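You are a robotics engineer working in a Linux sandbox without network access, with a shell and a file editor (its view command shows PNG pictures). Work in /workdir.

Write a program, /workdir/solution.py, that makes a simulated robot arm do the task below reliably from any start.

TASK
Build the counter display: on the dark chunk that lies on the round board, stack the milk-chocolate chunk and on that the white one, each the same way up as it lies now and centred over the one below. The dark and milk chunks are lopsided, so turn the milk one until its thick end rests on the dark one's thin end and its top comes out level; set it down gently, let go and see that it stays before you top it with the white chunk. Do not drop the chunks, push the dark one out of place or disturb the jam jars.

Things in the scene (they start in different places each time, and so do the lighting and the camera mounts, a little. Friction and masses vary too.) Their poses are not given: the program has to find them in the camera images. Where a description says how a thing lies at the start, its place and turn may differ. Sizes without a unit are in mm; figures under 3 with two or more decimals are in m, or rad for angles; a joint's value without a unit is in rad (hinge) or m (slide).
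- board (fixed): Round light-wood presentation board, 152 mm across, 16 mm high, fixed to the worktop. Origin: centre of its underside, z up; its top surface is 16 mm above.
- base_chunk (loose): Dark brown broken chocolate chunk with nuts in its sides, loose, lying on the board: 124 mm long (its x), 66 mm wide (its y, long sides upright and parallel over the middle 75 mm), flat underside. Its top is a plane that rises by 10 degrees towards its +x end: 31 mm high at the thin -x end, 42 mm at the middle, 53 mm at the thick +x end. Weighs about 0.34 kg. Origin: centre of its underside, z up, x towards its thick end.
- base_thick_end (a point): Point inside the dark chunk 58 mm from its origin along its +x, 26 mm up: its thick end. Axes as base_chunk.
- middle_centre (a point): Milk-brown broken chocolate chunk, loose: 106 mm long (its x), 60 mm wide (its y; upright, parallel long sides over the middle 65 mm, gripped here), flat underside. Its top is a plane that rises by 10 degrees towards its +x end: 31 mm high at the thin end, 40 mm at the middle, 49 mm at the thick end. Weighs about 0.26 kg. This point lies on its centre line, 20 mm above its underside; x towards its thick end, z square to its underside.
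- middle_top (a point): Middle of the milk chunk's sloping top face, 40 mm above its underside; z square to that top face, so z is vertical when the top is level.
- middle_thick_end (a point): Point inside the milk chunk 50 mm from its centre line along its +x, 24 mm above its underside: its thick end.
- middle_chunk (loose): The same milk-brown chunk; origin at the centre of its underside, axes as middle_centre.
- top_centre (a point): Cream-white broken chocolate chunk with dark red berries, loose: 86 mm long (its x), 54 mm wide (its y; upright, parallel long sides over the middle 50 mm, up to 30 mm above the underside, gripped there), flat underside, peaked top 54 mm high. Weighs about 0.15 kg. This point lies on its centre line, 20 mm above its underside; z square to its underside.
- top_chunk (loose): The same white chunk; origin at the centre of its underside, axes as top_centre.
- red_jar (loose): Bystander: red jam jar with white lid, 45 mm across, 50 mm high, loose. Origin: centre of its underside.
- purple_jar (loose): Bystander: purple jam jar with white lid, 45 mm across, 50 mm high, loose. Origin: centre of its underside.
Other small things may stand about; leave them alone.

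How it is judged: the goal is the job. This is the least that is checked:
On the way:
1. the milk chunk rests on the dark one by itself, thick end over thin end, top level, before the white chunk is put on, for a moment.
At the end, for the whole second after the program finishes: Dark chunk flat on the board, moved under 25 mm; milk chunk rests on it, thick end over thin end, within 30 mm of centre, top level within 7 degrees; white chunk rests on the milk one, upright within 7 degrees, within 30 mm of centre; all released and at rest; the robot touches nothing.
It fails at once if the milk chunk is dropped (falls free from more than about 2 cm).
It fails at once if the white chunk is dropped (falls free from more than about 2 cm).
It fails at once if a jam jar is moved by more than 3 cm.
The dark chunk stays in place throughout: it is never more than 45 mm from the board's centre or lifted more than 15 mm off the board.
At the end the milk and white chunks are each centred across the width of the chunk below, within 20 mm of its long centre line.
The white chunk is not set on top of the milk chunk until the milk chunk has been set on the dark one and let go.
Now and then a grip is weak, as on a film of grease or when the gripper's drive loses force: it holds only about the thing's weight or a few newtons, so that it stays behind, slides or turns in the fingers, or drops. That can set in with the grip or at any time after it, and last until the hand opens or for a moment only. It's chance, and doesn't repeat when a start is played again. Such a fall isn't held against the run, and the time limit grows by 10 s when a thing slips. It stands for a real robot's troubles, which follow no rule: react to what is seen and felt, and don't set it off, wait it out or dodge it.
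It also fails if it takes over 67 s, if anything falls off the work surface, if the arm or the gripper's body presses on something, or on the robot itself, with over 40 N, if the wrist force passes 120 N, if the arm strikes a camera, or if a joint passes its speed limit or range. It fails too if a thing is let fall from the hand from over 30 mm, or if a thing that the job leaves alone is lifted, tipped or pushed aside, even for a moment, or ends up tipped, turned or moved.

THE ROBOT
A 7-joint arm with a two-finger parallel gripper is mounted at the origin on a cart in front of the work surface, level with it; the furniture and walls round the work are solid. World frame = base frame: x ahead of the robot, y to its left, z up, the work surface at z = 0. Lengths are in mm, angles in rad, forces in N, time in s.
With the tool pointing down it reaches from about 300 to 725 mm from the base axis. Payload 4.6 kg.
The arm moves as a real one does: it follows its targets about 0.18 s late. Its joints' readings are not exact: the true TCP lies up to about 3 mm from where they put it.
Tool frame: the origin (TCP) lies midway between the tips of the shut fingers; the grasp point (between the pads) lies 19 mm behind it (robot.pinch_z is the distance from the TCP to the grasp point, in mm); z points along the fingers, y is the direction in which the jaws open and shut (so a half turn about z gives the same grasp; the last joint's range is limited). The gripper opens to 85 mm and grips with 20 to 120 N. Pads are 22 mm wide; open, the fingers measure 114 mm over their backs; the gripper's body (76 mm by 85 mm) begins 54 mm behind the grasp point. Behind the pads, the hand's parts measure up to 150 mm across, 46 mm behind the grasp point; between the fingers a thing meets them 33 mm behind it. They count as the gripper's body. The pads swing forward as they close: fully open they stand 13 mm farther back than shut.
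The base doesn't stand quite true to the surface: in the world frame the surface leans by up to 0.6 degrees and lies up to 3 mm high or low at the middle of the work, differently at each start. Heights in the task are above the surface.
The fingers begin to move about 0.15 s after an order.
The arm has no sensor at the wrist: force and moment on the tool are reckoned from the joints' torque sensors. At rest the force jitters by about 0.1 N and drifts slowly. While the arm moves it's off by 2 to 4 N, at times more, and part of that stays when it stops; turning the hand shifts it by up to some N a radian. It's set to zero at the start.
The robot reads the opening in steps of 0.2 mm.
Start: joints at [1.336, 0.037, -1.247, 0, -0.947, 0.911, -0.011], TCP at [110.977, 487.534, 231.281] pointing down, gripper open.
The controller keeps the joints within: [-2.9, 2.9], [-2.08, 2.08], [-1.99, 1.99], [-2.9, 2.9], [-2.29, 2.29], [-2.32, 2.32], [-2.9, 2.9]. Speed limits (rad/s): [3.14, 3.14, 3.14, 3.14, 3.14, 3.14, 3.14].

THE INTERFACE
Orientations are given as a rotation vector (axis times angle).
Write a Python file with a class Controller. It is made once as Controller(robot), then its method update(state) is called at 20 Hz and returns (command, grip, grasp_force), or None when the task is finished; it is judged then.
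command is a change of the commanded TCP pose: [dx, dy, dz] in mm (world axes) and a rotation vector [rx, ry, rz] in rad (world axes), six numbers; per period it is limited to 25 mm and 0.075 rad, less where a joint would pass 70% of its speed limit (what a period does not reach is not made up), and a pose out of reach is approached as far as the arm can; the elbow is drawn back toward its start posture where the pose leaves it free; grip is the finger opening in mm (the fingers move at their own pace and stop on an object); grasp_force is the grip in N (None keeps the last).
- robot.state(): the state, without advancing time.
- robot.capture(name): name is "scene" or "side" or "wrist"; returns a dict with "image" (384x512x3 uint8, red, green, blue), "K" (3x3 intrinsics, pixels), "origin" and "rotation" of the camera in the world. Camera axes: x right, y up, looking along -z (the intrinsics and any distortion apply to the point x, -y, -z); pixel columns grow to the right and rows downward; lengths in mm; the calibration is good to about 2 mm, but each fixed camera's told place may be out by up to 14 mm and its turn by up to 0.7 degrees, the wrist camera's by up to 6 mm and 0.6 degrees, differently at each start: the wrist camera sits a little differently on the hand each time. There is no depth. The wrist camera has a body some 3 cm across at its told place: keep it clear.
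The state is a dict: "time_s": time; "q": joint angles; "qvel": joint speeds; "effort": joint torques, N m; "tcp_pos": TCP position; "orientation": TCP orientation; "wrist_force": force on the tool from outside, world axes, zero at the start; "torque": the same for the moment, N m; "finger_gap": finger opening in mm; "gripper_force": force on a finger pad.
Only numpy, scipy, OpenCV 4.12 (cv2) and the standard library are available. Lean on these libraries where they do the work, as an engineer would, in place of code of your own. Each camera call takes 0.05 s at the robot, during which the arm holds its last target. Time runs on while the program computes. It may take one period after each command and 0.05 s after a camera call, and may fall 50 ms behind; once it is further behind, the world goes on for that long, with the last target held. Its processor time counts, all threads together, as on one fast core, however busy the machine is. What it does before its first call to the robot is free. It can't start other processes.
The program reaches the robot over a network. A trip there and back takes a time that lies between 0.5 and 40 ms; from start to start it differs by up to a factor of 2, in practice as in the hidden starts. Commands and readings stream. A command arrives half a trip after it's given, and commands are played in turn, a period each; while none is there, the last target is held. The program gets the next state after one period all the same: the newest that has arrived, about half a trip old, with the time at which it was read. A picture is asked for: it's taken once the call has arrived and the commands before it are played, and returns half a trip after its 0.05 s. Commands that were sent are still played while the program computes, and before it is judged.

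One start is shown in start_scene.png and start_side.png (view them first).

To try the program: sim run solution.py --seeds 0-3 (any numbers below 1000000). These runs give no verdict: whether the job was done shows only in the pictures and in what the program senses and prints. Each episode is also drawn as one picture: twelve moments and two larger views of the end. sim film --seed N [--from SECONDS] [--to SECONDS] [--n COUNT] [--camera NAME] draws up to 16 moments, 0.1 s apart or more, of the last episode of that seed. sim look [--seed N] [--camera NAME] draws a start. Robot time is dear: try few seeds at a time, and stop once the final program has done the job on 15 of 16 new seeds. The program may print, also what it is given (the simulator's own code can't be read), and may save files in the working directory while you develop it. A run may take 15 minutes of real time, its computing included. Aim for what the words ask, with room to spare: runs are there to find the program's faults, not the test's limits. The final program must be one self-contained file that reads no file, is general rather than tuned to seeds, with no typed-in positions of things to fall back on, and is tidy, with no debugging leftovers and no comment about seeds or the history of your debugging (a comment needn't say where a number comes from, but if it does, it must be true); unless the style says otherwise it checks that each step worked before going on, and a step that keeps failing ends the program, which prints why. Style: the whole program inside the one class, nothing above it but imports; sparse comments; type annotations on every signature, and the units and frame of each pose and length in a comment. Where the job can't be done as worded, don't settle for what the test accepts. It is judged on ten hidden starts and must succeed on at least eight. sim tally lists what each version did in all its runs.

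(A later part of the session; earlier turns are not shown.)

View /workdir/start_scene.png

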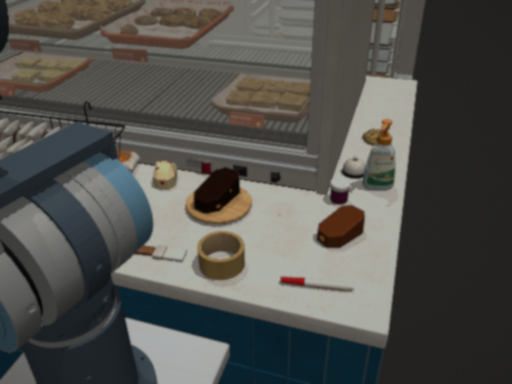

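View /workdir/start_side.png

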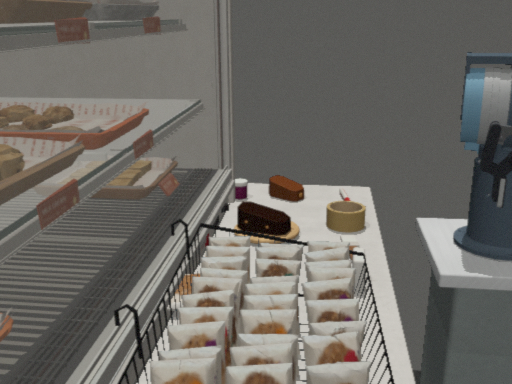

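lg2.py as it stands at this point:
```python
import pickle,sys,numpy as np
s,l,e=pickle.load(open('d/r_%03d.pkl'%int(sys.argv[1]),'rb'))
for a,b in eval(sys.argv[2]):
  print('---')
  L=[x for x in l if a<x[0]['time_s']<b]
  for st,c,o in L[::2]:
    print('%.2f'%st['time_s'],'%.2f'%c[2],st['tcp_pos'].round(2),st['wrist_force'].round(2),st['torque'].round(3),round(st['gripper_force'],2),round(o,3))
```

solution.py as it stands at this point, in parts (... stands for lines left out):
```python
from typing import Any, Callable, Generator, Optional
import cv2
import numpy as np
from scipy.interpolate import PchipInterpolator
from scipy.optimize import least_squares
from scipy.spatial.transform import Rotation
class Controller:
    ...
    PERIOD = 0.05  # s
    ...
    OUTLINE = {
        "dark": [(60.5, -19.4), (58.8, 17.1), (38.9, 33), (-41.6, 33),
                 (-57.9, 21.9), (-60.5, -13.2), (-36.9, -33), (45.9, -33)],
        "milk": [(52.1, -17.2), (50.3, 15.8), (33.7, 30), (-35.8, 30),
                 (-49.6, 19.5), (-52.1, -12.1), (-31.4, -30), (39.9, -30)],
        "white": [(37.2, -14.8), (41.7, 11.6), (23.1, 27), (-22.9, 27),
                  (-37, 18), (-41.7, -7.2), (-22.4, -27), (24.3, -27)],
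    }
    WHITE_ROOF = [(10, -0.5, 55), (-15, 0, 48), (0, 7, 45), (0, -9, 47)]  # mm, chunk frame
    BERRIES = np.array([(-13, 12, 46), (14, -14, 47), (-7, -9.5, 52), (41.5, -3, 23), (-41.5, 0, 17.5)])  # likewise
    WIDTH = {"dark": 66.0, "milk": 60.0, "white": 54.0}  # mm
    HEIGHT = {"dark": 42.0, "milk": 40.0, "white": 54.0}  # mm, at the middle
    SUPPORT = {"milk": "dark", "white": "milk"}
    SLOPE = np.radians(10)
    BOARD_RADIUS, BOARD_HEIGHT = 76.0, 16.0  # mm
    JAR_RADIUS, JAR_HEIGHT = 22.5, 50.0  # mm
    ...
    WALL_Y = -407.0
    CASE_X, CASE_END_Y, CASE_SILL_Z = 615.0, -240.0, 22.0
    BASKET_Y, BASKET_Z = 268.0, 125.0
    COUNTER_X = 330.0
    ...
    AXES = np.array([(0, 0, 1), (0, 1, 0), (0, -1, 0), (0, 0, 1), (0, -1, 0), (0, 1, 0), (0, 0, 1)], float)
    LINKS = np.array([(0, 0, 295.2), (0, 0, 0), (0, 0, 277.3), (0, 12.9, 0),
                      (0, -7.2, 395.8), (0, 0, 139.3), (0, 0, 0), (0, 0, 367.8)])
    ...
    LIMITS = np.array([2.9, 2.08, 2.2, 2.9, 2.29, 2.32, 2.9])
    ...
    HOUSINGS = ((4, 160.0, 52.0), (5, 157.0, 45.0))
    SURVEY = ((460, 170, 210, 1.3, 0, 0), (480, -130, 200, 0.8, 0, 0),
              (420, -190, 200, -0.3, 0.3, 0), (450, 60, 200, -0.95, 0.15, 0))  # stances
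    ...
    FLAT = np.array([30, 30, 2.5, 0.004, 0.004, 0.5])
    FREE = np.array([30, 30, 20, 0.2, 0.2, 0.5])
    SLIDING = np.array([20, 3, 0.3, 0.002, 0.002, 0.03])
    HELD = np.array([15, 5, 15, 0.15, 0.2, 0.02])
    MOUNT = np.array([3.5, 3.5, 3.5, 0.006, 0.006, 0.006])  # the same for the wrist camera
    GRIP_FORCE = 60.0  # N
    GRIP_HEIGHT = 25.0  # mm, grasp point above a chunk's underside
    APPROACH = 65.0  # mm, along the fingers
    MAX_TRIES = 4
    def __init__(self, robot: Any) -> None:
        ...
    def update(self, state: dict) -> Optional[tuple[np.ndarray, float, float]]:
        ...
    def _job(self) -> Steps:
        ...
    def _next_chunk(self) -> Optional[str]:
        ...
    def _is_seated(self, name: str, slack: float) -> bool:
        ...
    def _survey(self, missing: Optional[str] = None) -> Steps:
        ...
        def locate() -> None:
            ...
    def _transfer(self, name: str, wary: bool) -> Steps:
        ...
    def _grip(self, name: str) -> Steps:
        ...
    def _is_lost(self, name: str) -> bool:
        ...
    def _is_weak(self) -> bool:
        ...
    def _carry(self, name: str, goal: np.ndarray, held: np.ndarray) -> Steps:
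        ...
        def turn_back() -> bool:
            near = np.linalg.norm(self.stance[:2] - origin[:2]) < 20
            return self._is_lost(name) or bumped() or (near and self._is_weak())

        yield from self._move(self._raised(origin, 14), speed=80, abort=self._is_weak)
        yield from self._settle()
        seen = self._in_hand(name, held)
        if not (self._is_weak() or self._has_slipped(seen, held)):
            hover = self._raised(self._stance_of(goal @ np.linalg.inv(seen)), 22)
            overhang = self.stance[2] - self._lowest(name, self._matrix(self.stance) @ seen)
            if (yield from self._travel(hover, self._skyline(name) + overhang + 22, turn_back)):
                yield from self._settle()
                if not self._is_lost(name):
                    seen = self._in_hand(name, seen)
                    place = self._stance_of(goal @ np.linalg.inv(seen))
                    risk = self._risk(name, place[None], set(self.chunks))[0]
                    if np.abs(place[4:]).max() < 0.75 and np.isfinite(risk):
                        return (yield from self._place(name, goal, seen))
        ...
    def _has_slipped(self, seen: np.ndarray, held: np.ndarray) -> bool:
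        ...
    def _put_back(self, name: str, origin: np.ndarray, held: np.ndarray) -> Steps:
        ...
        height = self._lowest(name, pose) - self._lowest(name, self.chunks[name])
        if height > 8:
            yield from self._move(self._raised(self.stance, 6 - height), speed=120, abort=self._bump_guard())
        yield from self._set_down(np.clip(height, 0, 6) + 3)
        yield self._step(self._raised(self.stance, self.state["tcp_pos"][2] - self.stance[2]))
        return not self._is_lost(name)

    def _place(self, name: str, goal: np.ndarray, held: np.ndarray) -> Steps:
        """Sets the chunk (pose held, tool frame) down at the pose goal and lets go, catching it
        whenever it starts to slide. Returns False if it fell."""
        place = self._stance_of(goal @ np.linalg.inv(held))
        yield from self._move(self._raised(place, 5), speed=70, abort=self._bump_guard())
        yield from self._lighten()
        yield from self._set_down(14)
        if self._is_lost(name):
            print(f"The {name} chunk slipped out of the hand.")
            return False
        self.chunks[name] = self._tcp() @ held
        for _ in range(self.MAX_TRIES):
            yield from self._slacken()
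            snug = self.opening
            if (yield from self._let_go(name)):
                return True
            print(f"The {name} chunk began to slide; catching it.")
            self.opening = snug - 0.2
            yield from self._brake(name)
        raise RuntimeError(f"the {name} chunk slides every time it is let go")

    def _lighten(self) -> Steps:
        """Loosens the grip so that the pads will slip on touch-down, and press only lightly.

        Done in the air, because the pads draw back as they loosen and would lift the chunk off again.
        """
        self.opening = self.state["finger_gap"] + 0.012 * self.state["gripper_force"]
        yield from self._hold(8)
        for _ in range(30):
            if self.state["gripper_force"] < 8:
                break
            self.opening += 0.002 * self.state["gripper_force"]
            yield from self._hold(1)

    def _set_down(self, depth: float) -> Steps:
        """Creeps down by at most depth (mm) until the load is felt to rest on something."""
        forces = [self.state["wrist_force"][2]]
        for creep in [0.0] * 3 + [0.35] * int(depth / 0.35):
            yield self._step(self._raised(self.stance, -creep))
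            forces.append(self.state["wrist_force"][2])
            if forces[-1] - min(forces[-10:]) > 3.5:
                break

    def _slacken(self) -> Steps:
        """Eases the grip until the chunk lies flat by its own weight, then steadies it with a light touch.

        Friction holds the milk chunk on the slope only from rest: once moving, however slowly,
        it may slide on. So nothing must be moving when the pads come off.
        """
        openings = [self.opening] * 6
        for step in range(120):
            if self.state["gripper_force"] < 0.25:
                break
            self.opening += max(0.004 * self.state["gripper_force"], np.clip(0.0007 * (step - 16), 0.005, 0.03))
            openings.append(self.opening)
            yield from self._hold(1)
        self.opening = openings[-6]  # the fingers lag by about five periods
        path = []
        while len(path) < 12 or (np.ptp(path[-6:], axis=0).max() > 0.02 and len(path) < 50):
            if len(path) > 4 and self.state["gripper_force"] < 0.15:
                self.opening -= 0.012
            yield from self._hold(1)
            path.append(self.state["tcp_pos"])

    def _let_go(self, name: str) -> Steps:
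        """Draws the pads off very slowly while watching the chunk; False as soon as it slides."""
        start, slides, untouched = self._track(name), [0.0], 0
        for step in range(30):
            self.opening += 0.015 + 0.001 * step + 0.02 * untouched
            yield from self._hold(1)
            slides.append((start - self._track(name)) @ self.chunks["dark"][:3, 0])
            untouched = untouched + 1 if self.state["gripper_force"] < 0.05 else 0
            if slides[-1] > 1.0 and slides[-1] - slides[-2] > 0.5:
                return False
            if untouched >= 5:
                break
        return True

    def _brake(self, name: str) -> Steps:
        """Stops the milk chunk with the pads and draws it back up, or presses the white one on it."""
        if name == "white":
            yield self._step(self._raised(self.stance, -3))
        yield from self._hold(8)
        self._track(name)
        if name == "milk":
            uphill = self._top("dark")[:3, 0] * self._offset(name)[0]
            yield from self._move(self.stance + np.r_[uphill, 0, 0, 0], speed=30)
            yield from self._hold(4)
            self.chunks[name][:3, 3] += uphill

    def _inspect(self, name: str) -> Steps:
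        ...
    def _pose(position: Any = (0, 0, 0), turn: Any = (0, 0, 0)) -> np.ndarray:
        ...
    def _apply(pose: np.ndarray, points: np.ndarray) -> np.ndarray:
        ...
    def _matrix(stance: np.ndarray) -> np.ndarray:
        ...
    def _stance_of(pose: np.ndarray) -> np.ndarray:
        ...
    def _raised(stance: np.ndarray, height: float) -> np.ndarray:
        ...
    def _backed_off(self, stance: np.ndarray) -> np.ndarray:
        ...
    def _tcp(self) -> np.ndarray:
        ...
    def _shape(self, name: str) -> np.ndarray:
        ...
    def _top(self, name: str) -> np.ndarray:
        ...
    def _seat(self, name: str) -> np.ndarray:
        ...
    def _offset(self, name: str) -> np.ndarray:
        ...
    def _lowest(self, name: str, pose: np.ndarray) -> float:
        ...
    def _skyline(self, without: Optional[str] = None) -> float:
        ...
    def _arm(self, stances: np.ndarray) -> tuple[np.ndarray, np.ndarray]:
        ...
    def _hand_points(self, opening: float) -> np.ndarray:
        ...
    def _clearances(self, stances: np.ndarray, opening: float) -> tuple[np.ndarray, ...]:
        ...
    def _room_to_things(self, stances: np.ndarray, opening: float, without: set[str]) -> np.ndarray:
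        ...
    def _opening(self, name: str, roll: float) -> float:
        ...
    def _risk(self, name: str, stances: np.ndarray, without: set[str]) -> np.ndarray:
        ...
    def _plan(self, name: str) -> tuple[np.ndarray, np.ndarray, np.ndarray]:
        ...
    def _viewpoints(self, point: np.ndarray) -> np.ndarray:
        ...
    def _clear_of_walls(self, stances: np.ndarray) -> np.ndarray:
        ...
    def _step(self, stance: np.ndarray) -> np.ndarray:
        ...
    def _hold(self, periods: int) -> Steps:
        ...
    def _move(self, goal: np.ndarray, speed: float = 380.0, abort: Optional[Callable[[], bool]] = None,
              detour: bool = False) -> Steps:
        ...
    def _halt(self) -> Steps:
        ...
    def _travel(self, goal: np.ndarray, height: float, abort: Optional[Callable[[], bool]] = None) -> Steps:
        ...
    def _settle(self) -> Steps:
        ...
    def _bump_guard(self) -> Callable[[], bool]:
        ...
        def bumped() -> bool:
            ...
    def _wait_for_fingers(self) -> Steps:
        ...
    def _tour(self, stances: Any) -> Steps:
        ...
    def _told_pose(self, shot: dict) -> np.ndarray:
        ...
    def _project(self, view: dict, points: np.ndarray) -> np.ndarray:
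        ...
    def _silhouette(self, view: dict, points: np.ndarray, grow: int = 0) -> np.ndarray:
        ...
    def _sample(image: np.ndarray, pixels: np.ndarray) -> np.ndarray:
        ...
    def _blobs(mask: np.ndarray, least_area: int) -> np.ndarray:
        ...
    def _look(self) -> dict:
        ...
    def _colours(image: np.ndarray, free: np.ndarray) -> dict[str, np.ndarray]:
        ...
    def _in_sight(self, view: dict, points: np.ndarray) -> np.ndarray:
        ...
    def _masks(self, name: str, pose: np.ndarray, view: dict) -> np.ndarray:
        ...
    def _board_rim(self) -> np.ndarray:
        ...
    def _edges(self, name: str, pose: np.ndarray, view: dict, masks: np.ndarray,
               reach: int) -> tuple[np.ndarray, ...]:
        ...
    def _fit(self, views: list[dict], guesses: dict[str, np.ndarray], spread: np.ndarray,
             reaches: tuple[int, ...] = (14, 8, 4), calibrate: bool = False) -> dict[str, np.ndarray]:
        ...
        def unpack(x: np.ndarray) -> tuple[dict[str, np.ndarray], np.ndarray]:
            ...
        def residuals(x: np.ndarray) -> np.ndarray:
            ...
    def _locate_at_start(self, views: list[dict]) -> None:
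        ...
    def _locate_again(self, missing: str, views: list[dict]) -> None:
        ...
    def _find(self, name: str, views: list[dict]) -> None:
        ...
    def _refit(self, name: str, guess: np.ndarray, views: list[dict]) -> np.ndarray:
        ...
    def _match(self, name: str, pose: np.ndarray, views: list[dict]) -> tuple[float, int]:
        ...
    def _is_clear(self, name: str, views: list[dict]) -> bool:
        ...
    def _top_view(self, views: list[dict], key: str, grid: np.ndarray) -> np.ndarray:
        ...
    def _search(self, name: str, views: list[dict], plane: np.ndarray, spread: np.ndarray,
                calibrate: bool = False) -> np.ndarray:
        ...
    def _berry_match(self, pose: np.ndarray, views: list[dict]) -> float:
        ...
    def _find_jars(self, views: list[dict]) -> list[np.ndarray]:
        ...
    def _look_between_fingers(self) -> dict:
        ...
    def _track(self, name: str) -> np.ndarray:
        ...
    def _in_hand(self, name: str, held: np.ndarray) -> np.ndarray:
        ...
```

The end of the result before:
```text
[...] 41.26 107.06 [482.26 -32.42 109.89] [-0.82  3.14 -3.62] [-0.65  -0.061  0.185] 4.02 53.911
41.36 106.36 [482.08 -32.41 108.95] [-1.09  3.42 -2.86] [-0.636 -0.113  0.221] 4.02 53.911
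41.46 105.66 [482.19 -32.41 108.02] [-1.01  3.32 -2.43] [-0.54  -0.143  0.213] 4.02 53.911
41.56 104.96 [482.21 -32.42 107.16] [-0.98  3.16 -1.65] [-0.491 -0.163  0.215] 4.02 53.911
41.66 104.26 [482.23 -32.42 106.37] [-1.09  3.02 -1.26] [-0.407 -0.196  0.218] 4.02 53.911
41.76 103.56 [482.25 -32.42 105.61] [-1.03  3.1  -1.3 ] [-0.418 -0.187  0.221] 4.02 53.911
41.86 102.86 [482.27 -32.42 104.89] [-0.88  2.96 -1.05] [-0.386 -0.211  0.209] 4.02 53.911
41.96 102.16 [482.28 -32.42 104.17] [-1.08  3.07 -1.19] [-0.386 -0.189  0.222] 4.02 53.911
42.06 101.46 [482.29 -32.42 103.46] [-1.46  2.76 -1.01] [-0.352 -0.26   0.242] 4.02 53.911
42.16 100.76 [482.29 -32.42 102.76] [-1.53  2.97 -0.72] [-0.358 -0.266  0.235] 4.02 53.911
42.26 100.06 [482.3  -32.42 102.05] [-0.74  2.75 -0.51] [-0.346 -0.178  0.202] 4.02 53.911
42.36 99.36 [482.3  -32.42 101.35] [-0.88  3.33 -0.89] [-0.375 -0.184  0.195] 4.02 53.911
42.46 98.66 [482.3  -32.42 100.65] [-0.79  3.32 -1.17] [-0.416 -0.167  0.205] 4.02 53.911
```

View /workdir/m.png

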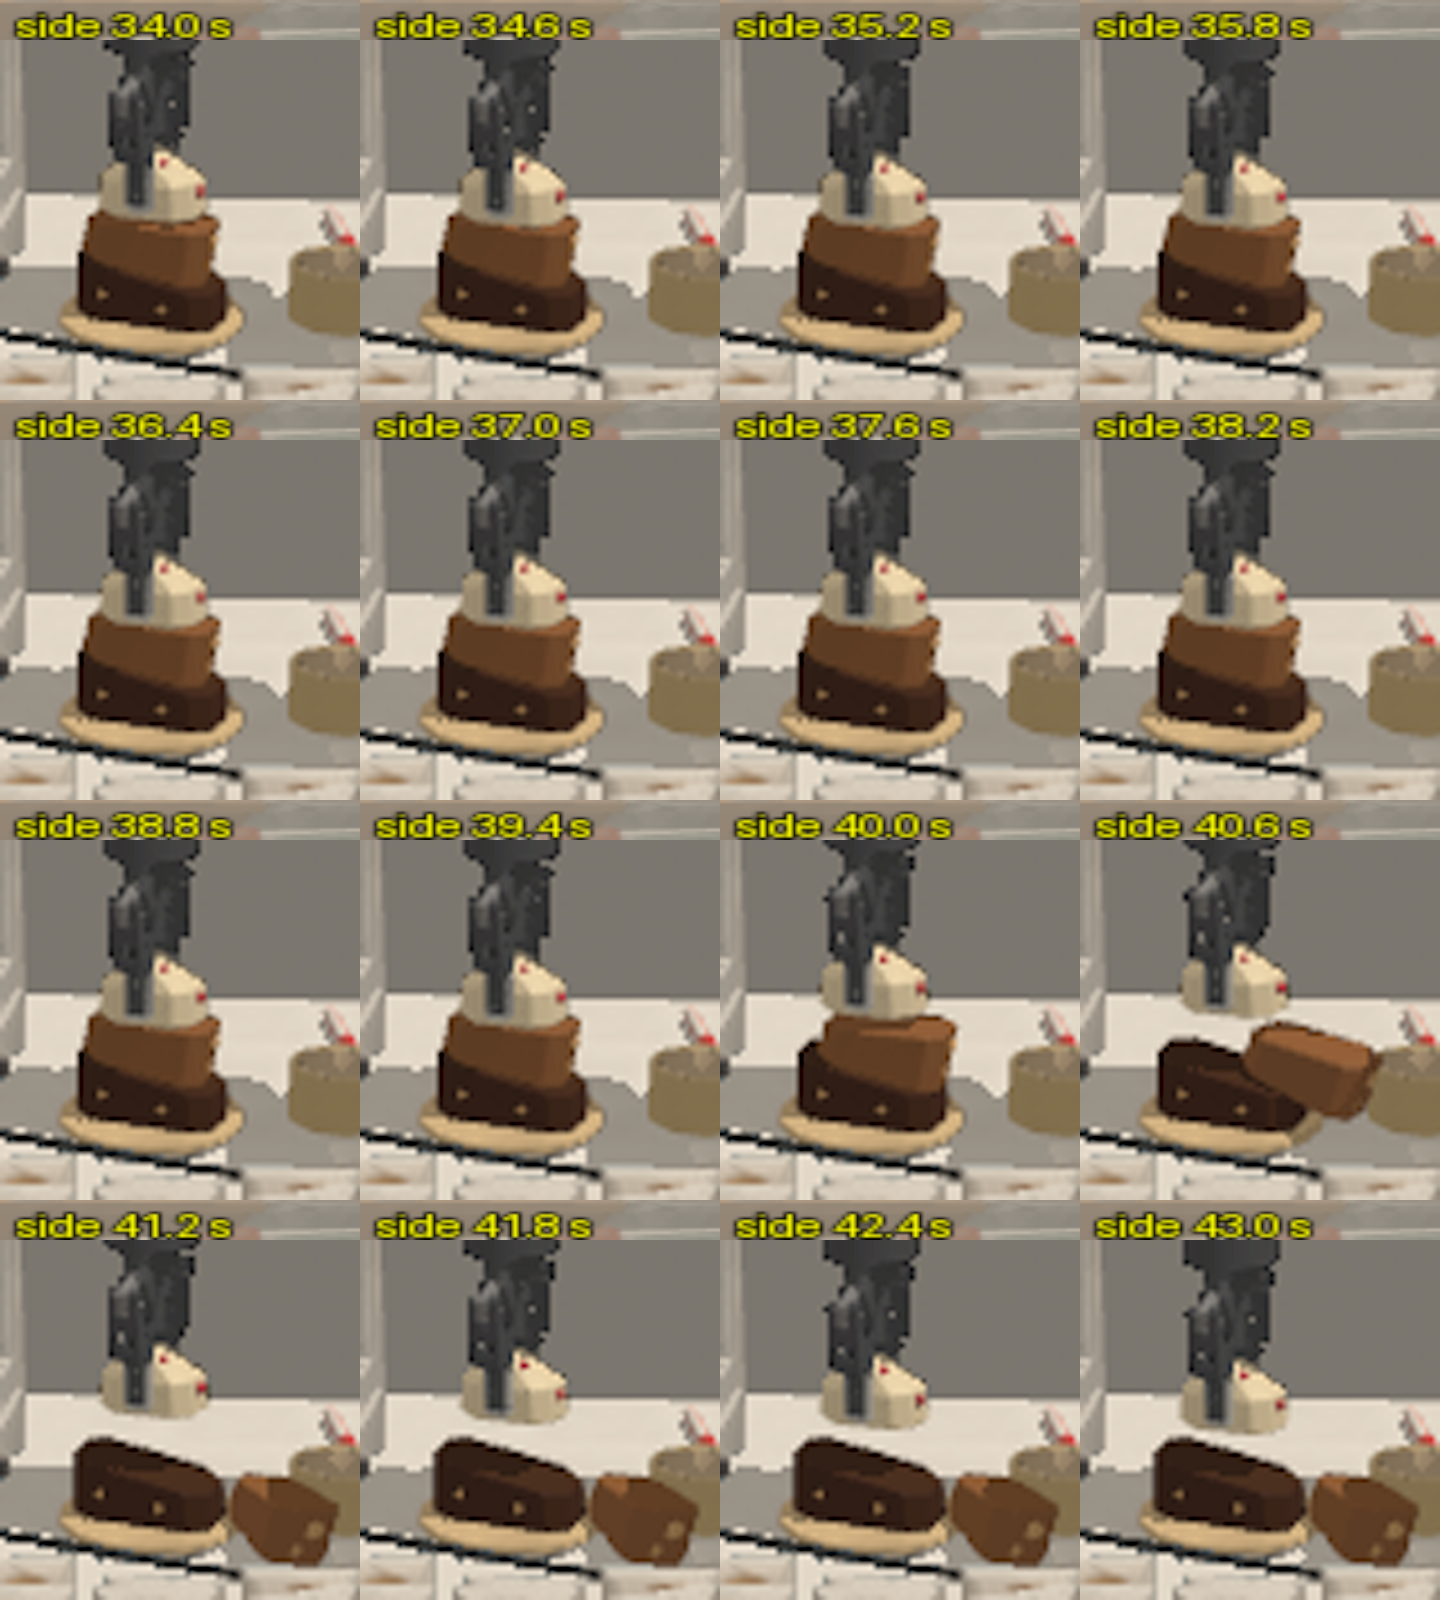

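```bash
cd /workdir && python3 - <<'E'
s=open('solution.py').read()
def rep(a,b):
    global s
    assert s.count(a)==1,a
    s=s.replace(a,b)
a=s.index('    def _place(self'); b=s.index('        self.chunks[name] = self._tcp() @ held')
s=s[:a]+'''    def _place(self, name: str, place: np.ndarray, origin: np.ndarray, held: np.ndarray) -> Steps:
        """Sets the chunk (pose held, tool frame) down at the stance place and lets go, catching it
        whenever it starts to slide. Returns False if it or its support is gone."""
        yield from self._move(self._raised(place, 4), speed=70, abort=self._bump_guard())
        yield from self._lighten()
        if not (yield from self._set_down(18)):
            print(f"Felt nothing under the {name} chunk.")
            yield from self._grip(name)
            yield from self._put_back(name, origin, held)
            return False
'''+s[b:]
rep("self._place(name, goal, seen)","self._place(name, place, origin, seen)")
rep('''        """Creeps down by at most depth (mm) until the load is felt to rest on something."""''',
'''        """Creeps down until the load is felt to rest on something; False if not within depth (mm)."""''')
rep('''> 3.5:
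                break
''','''> 3.5:
                return True
        return False
''')
rep('0.012 * self.state["gripper_force"]','0.008 * self.state["gripper_force"]')
rep('''        yield from self._hold(8)
        for _ in range(30):''','''        yield from self._hold(7)
        for _ in range(30):''')
rep("> 0.02 and len(path) < 50","> 0.025 and len(path) < 45")
open('solution.py','w').write(s)
E
python3 mk.py; sim run dbg.py --seeds 203 | cut -c1-250;  sim run dbg.py --seeds 1,3 | cut -c1-250
```

```text
seed 203: ran (45.21 s, 1.88 s of it while the program computed)
  peaks (forces smoothed over 0.04 s; joint_speed as a share of its limit): {'wrist_N': 15.54, 'joint_speed': 0.64}
  printed:
    6.6 located 4 [('dark', [482.4, -31.2, 16.4, -15.3], 0.88, 183), ('milk', [502.5, 126.2, -0.7, -125.5], 0.92, 137), ('white', [523.2, -222.1, -0.3, -115.1], 0.94, 109)]
    6.6 plan milk [[500, 123, 6, 55, 0, 0], [483, -31, 65, -15, 10, 0]] [[345.7, 233.9], [32.6, 59.4], [0.6, 0.4]] [40.]
    12.6 inhand [1.2, -0.8, 0.1, -0.3, 0.0, 0.5] gap 59.2 f 65 m 0.87
    15.2 inhand [-0.1, 0.3, 0.3, 0.1, -0.0, 0.4] gap 59.2 f 65 m 0.86
    17.6 down 4.9 F 5.7
    20.2 slack 2.6s F 0.29
    22.4 letgo True -0.0/0.28 -0.0/0.28 -0.0/0.16 -0.1/0.07 -0.1/0.01 0.1/0.10 0.0/0.14 0.0/0.14 0.0/0.11 0.1/0.06 0.0/0.13 0.0/0.08 0.0/0.02 0.0/0.00 0.0/0.00 0.0/0.00 -0.0/0.00
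    25.8 INSPECT milk True [ 0.77 73.  ] [[-0.8, -0.1, 0.9, 0.7, 0.0, 0.0]]
    25.8 plan white [[523, -222, 6, 65, 0, 0], [482, -31, 106, -15, 0, 0]] [[23.0, 217.8], [18.4, 34.6], [0.8, 0.7]] [29.]
    30.5 inhand [0.9, -1.3, -1.2, -0.4, -0.0, -0.3] gap 52.8 f 63 m 0.94
    33.3 inhand [-0.1, 0.1, -0.1, 0.0, -0.0, 0.2] gap 52.8 f 63 m 0.94
    36.3 down 9.8 F 1.2
    39.0 slack 2.8s F 0.29
    39.9 letgo True -0.0/0.30 -0.1/0.30 -0.1/0.04 -0.1/0.00 -0.2/0.00 -0.2/0.00 -0.2/0.00
    43.7 INSPECT white True [  0.89 118.  ] [[-0.8, -0.1, 0.9, 0.7, 0.0, 0.0], [0.9, -0.4, -1.4, -178.8, 0.0, 0.0]]
    Done after 43.7 s. Offsets from the seats, mm: {'milk': [-0.8, -0.1, 0.9], 'white': [0.9, -0.4, -1.4]}
    saved 46
seed 203 drawn, picture: /workdir/pics/film_56_203.png
1 run
seed 1: ran (43.51 s, 1.27 s of it while the program computed)
  peaks (forces smoothed over 0.04 s; joint_speed as a share of its limit): {'wrist_N': 20.77, 'joint_speed': 0.64}
  printed:
    6.5 located 4 [('dark', [499.7, -145.2, 15.0, 12.0], 0.93, 149), ('milk', [485.7, 108.6, -1.2, -68.1], 0.91, 149), ('white', [488.6, -327.0, -3.2, -177.7], 0.89, 69)]
    6.5 plan milk [[487, 105, 5, -68, 0, 0], [501, -145, 64, -168, -10, 0]] [[330.9, 86.4], [51.5, 81.4], [0.6, 0.4]] [45.]
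    10.9 inhand [0.3, 1.0, 0.1, -0.1, 0.0, 0.1] gap 59.2 f 65 m 0.95
    13.8 inhand [0.2, 0.2, 0.0, -0.4, 0.0, 0.2] gap 59.2 f 65 m 0.93
    16.1 down 4.9 F 3.6
    17.4 slack 1.4s F 0.33
    18.8 letgo True 0.1/0.41 0.3/0.34 0.2/0.22 0.3/0.11 0.5/0.06 0.4/0.06 0.3/0.00 0.5/0.02 0.5/0.02 0.5/0.00 0.6/0.00
    22.1 INSPECT milk True [ 0.93 61.  ] [[-0.7, -0.5, 0.2, 0.7, -0.1, 0.0]]
    22.1 plan white [[489, -333, 7, 2, 0, -18], [500, -150, 107, 13, 0, -18]] [[23.0, 204.0], [20.4, 16.2], [0.6, 0.6]] [24.]
    27.7 inhand [1.6, 3.0, -1.8, -0.3, 0.0, 2.2] gap 56.0 f 61 m 0.93
    30.0 inhand [0.1, -0.4, 0.1, -0.1, -0.0, -0.9] gap 56.0 f 61 m 0.91
    34.0 down 9.1 F 11.2
    36.9 slack 2.9s F 0.37
    38.2 letgo True 0.0/0.37 0.0/0.37 -0.0/0.26 -0.1/0.20 -0.1/0.11 -0.1/0.08 -0.2/0.04 -0.2/0.01 -0.2/0.00 -0.3/0.00 -0.2/0.00
    42.0 INSPECT white True [  0.82 119.  ] [[0.6, -1.9, 0.2, 1.2, -0.1, 0.0], [1.2, -1.6, -1.1, -179.6, -0.0, -0.1]]
    Done after 42.0 s. Offsets from the seats, mm: {'milk': [0.6, -1.9, 0.2], 'white': [1.2, -1.6, -1.1]}
    saved 48
seed 3: ran (44.84 s, 1.38 s of it while the program computed)
  peaks (forces smoothed over 0.04 s; joint_speed as a share of its limit): {'wrist_N': 16.44, 'joint_speed': 0.64}
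  printed:
    6.5 located 4 [('dark', [506.9, -41.6, 14.0, -16.0], 0.95, 187), ('milk', [475.6, -273.7, -3.5, -70.8], 0.94, 81), ('white', [583.9, 148.9, -2.5, -108.5], 0.91, 99)]
    6.5 plan milk [[478, -281, 4, 109, -12, 0], [504, -41, 64, -16, -2, 0]] [[35.7, 201.6], [66.4, 9.3], [0.5, 0.7]] [71.]
    12.9 inhand [-2.1, -0.8, 0.3, 0.1, -0.0, 0.2] gap 59.0 f 65 m 0.96
    16.1 inhand [0.2, -0.1, -2.7, -0.2, -0.0, -0.1] gap 58.8 f 72 m 0.89
    18.6 down 5.2 F 4.8
    20.0 slack 1.4s F 0.32
    21.0 letgo True -0.0/0.32 -0.1/0.32 -0.1/0.14 -0.1/0.01 -0.1/0.00 -0.1/0.00 -0.1/0.00 -0.1/0.00
    24.4 INSPECT milk True [ 0.85 76.  ] [[-0.5, 0.2, 0.2, 0.5, -0.0, 0.0]]
    24.4 plan white [[587, 154, 7, 72, 18, -3], [511, -44, 106, -15, 18, -3]] [[263.0, 249.8], [-36.3, 51.6], [0.6, 0.4]] [63.]
    29.1 inhand [1.4, 0.3, -0.6, -0.5, 0.0, 2.5] gap 53.2 f 40 m 0.92
    31.9 inhand [-0.4, 1.7, 1.8, -0.3, 0.0, 3.5] gap 53.2 f 40 m 0.83
    34.5 down 5.6 F 5.4
    38.0 slack 3.5s F 0.47
    39.4 letgo True 0.1/0.47 0.1/0.45 -0.0/0.40 0.1/0.29 0.0/0.19 -0.0/0.08 -0.1/0.03 0.0/0.01 -0.1/0.00 -0.0/0.00 -0.0/0.00
    43.3 INSPECT white True [  0.87 118.  ] [[2.1, 0.9, 0.2, 0.3, -0.0, 0.0], [1.5, 1.3, 0.4, -178.9, 0.0, 0.1]]
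    Done after 43.3 s. Offsets from the seats, mm: {'milk': [2.1, 0.9, 0.2], 'white': [1.5, 1.3, 0.4]}
    saved 47
seed 1 drawn, picture: /workdir/pics/film_58_1.png
seed 3 drawn, picture: /workdir/pics/film_58_3.png
2 run
```

```bash
cd /workdir && python3 lg2.py 46 '[(33.7,37.2)]'; python3 lg2.py 48 '[(30.6,35.2)]'
```

```text
---
33.71 115.02 [482.28 -32.46 127.17] [-0.68  1.1  -1.68] [-0.171 -0.105  0.102] 62.98 0.0
33.81 112.03 [482.43 -32.59 123.12] [-1.23  1.28 -1.33] [-0.162 -0.223  0.182] 62.98 0.0
33.91 111.43 [482.3  -32.39 118.12] [-1.81  1.12 -2.02] [-0.162 -0.296  0.217] 62.99 0.0
34.01 111.43 [482.21 -32.25 114.39] [-1.06  1.01 -1.8 ] [-0.108 -0.184  0.124] 62.99 53.304
34.11 111.43 [482.22 -32.34 112.64] [-0.97  1.04 -1.88] [-0.149 -0.152  0.117] 62.99 53.304
34.21 111.43 [482.31 -32.39 112.05] [-1.25  1.08 -2.23] [-0.199 -0.178  0.155] 62.99 53.304
34.31 111.43 [482.35 -32.4  111.85] [-1.32  1.16 -2.33] [-0.203 -0.195  0.167] 62.99 53.43
34.41 111.43 [482.36 -32.39 111.77] [-1.42  1.15 -2.12] [-0.218 -0.213  0.169] 62.99 53.682
34.51 111.43 [482.38 -32.39 111.72] [-1.42  1.38 -1.96] [-0.205 -0.217  0.178] 36.94 53.882
34.61 111.43 [482.4  -32.38 111.68] [-1.39  1.44 -1.87] [-0.198 -0.215  0.18 ] 16.07 53.958
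34.71 111.43 [482.43 -32.38 111.65] [-1.27  1.27 -1.92] [-0.206 -0.217  0.165] 7.16 53.979
34.81 111.43 [482.46 -32.38 111.63] [-1.34  1.24 -1.87] [-0.201 -0.207  0.169] 4.06 53.979
34.91 110.73 [482.48 -32.38 111.61] [-1.4   1.32 -2.09] [-0.208 -0.204  0.173] 3.07 53.979
35.01 110.03 [482.47 -32.38 111.53] [-1.07  1.39 -1.85] [-0.224 -0.193  0.171] 3.06 53.979
35.11 109.33 [482.3  -32.36 111.19] [-0.96  1.68 -2.05] [-0.276 -0.166  0.151] 3.06 53.979
35.21 108.63 [482.13 -32.35 110.65] [-1.27  1.75 -1.77] [-0.239 -0.175  0.171] 3.06 53.979
35.31 107.93 [482.22 -32.36 109.96] [-0.87  1.52 -1.79] [-0.207 -0.177  0.149] 3.06 53.979
35.41 107.23 [482.25 -32.36 109.24] [-1.16  1.41 -1.62] [-0.212 -0.209  0.176] 3.06 53.979
35.51 106.53 [482.28 -32.36 108.53] [-1.53  1.97 -1.43] [-0.288 -0.227  0.196] 3.06 53.979
35.61 105.83 [482.3  -32.36 107.83] [-1.44  2.54 -1.71] [-0.412 -0.235  0.228] 3.06 53.979
35.71 105.13 [482.31 -32.36 107.13] [-1.74  2.67 -1.76] [-0.393 -0.255  0.242] 3.06 53.979
35.81 104.43 [482.32 -32.36 106.42] [-1.61  2.63 -2.13] [-0.426 -0.231  0.237] 3.06 53.979
35.91 103.73 [482.32 -32.36 105.72] [-1.56  3.05 -1.88] [-0.451 -0.256  0.264] 3.06 53.979
36.01 103.03 [482.33 -32.36 105.02] [-1.68  2.8  -1.59] [-0.402 -0.269  0.249] 3.06 53.979
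36.11 102.33 [482.33 -32.36 104.32] [-1.81  2.78 -1.61] [-0.426 -0.278  0.264] 3.06 53.979
36.21 101.63 [482.35 -32.37 103.67] [-2.01  2.26  0.52] [-0.431 -0.212  0.259] 2.25 53.979
36.31 101.63 [482.49 -32.38 103.13] [-1.87  2.26  2.12] [-0.514 -0.163  0.254] 1.16 53.989
36.41 101.63 [482.52 -32.37 102.51] [-1.69  2.88  2.25] [-0.441 -0.246  0.267] 1.16 53.999
36.51 101.63 [482.46 -32.37 102.15] [-1.44  3.33  1.74] [-0.423 -0.246  0.242] 0.95 54.009
36.61 101.63 [482.37 -32.36 101.96] [-1.43  3.46  0.99] [-0.445 -0.204  0.251] 0.59 54.019
36.71 101.63 [482.32 -32.36 101.86] [-1.36  3.38  0.42] [-0.473 -0.19   0.253] 0.29 54.029
36.81 101.63 [482.3  -32.36 101.81] [-1.5   3.26  0.11] [-0.49  -0.186  0.243] 0.08 54.004
36.91 101.63 [482.3  -32.36 101.79] [-1.2   3.19  0.27] [-0.497 -0.202  0.235] 0.0 54.004
37.01 101.63 [482.32 -32.36 101.78] [-1.64  3.33  0.47] [-0.489 -0.144  0.243] 0.33 54.004
37.11 101.63 [482.33 -32.36 101.79] [-1.61  3.13  0.2 ] [-0.491 -0.132  0.23 ] 0.32 54.004
---
30.62 113.08 [ 501.31 -147.85  118.81] [-2.89  1.92  0.43] [ 0.264 -0.034  0.127] 60.9 0.0
30.73 113.08 [ 501.32 -147.9   115.45] [-2.88  2.54  0.43] [ 0.289 -0.051  0.191] 60.9 56.487
30.82 113.08 [ 501.44 -147.89  114.  ] [-2.67  2.58  0.54] [ 0.284 -0.072  0.17 ] 60.9 56.487
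30.93 113.08 [ 501.56 -147.9   113.54] [-2.72  2.32  0.71] [ 0.277 -0.057  0.164] 42.72 56.487
31.02 113.08 [ 501.61 -147.94  113.39] [-3.01  2.26  0.5 ] [ 0.279 -0.067  0.159] 42.69 56.573
31.12 113.08 [ 501.63 -147.96  113.32] [-2.87  2.3   0.72] [ 0.277 -0.061  0.16 ] 42.69 56.743
31.23 113.08 [ 501.65 -147.97  113.29] [-2.77  2.22  0.8 ] [ 0.275 -0.054  0.15 ] 40.81 56.91
31.32 113.08 [ 501.66 -147.98  113.28] [-3.06  2.31  0.69] [ 0.277 -0.056  0.144] 36.93 57.062
31.43 113.08 [ 501.68 -147.98  113.27] [-2.9   2.23  0.83] [ 0.272 -0.062  0.146] 33.21 57.198
31.52 113.08 [ 501.7  -147.98  113.26] [-2.95  2.2   0.71] [ 0.281 -0.059  0.146] 29.91 57.321
31.62 113.08 [ 501.71 -147.98  113.25] [-3.03  2.09  0.79] [ 0.276 -0.054  0.142] 27.01 57.432
31.73 113.08 [ 501.73 -147.97  113.24] [-3.21  2.05  0.8 ] [ 0.271 -0.052  0.15 ] 24.45 57.532
31.82 113.08 [ 501.74 -147.97  113.23] [-3.22  2.14  0.73] [ 0.273 -0.052  0.142] 22.2 57.623
31.93 113.08 [ 501.76 -147.97  113.22] [-3.15  2.1   0.53] [ 0.272 -0.058  0.149] 20.21 57.706
32.02 113.08 [ 501.77 -147.97  113.22] [-3.11  2.34  0.54] [ 0.276 -0.064  0.161] 18.44 57.782
32.12 113.08 [ 501.78 -147.97  113.21] [-3.07  2.15  0.77] [ 0.279 -0.046  0.138] 16.87 57.851
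32.23 113.08 [ 501.77 -147.97  113.2 ] [-3.18  2.12  0.77] [ 0.287 -0.049  0.138] 15.47 57.914
32.33 113.08 [ 501.63 -147.98  113.16] [-3.38  2.01  0.86] [ 0.277 -0.061  0.148] 14.21 57.972
32.42 113.08 [ 501.58 -147.98  113.13] [-3.09  2.3   0.75] [ 0.278 -0.057  0.158] 13.08 58.025
32.52 113.08 [ 501.54 -147.98  113.11] [-3.02  2.32  0.86] [ 0.273 -0.064  0.143] 12.07 58.05
32.62 113.08 [ 501.51 -147.98  113.1 ] [-3.28  2.24  0.78] [ 0.267 -0.068  0.144] 11.15 58.05
32.73 112.38 [ 501.49 -147.98  113.09] [-3.28  2.24  0.86] [ 0.268 -0.065  0.138] 10.7 58.05
32.83 111.68 [ 501.55 -147.98  113.05] [-3.17  2.18  0.8 ] [ 0.279 -0.053  0.16 ] 10.69 58.05
32.92 110.98 [ 501.76 -147.98  112.92] [-3.2   2.05  0.93] [ 0.282 -0.067  0.138] 10.69 58.05
33.02 110.28 [ 501.68 -148.    112.38] [-3.38  2.04  0.88] [ 0.268 -0.07   0.12 ] 10.69 58.05
33.12 109.58 [ 501.36 -148.01  111.52] [-3.76  1.87  0.66] [ 0.277 -0.042  0.111] 10.69 58.05
33.23 108.88 [ 501.38 -147.98  110.73] [-3.81  1.78  1.16] [ 0.258 -0.072  0.117] 10.69 58.05
33.33 108.18 [ 501.5  -147.97  110.02] [-3.69  1.78  1.34] [ 0.266 -0.101  0.099] 10.69 58.05
33.42 107.48 [ 501.53 -147.96  109.3 ] [-3.82  1.64  0.98] [ 0.263 -0.062  0.084] 10.69 58.05
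33.52 106.78 [ 501.57 -147.95  108.59] [-4.27  1.97  1.05] [ 0.265 -0.068  0.096] 10.69 58.05
33.62 106.08 [ 501.59 -147.94  107.89] [-4.38  1.57  1.05] [ 0.266 -0.065  0.081] 10.69 58.05
33.73 105.38 [ 501.61 -147.93  107.18] [-4.01  1.52  1.05] [ 0.268 -0.051  0.063] 10.69 58.05
33.83 104.68 [ 501.62 -147.93  106.49] [-4.14  1.76  0.88] [ 0.274 -0.047  0.081] 10.69 58.05
33.92 103.98 [ 501.63 -147.92  105.79] [-4.2   1.73  1.32] [ 0.2  -0.05  0.08] 10.74 58.05
34.02 103.98 [ 501.95 -148.08  105.56] [-5.41  1.75  9.51] [-0.312  0.075 -0.027] 11.44 58.141
34.12 103.98 [ 502.27 -148.26  105.47] [-6.14  2.11 13.52] [-0.56   0.124 -0.038] 11.78 58.235
34.23 103.98 [ 502.35 -148.26  105.28] [-5.41  2.61 10.91] [-0.28   0.027  0.009] 9.64 58.317
34.33 103.98 [ 502.31 -148.25  105.07] [-4.72  2.55  8.91] [-0.108 -0.075  0.039] 7.52 58.382
34.42 103.98 [ 502.2  -148.25  104.88] [-4.7   2.21  7.44] [-0.046 -0.081  0.03 ] 5.84 58.432
34.52 103.98 [ 502.14 -148.24  104.76] [-4.42  1.71  6.61] [-0.045 -0.11   0.042] 4.69 58.472
34.62 103.98 [ 502.03 -148.24  104.6 ] [-4.21  1.46  5.73] [-0.042 -0.138  0.055] 3.67 58.503
34.73 103.98 [ 501.92 -148.24  104.44] [-4.13  1.03  6.36] [-0.14  -0.135  0.033] 3.24 58.529
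34.83 103.98 [ 501.89 -148.24  104.4 ] [-3.98  0.96  6.09] [-0.126 -0.131  0.034] 2.94 58.553
34.92 103.98 [ 501.87 -148.24  104.37] [-3.81  1.04  6.11] [-0.118 -0.147  0.052] 2.71 58.576
35.02 103.98 [ 501.86 -148.22  104.35] [-4.2   0.35  6.92] [-0.262 -0.12   0.025] 2.6 58.596
35.12 103.98 [ 501.86 -148.15  104.33] [-3.9   0.23  7.06] [-0.348 -0.161  0.067] 2.49 58.617
```

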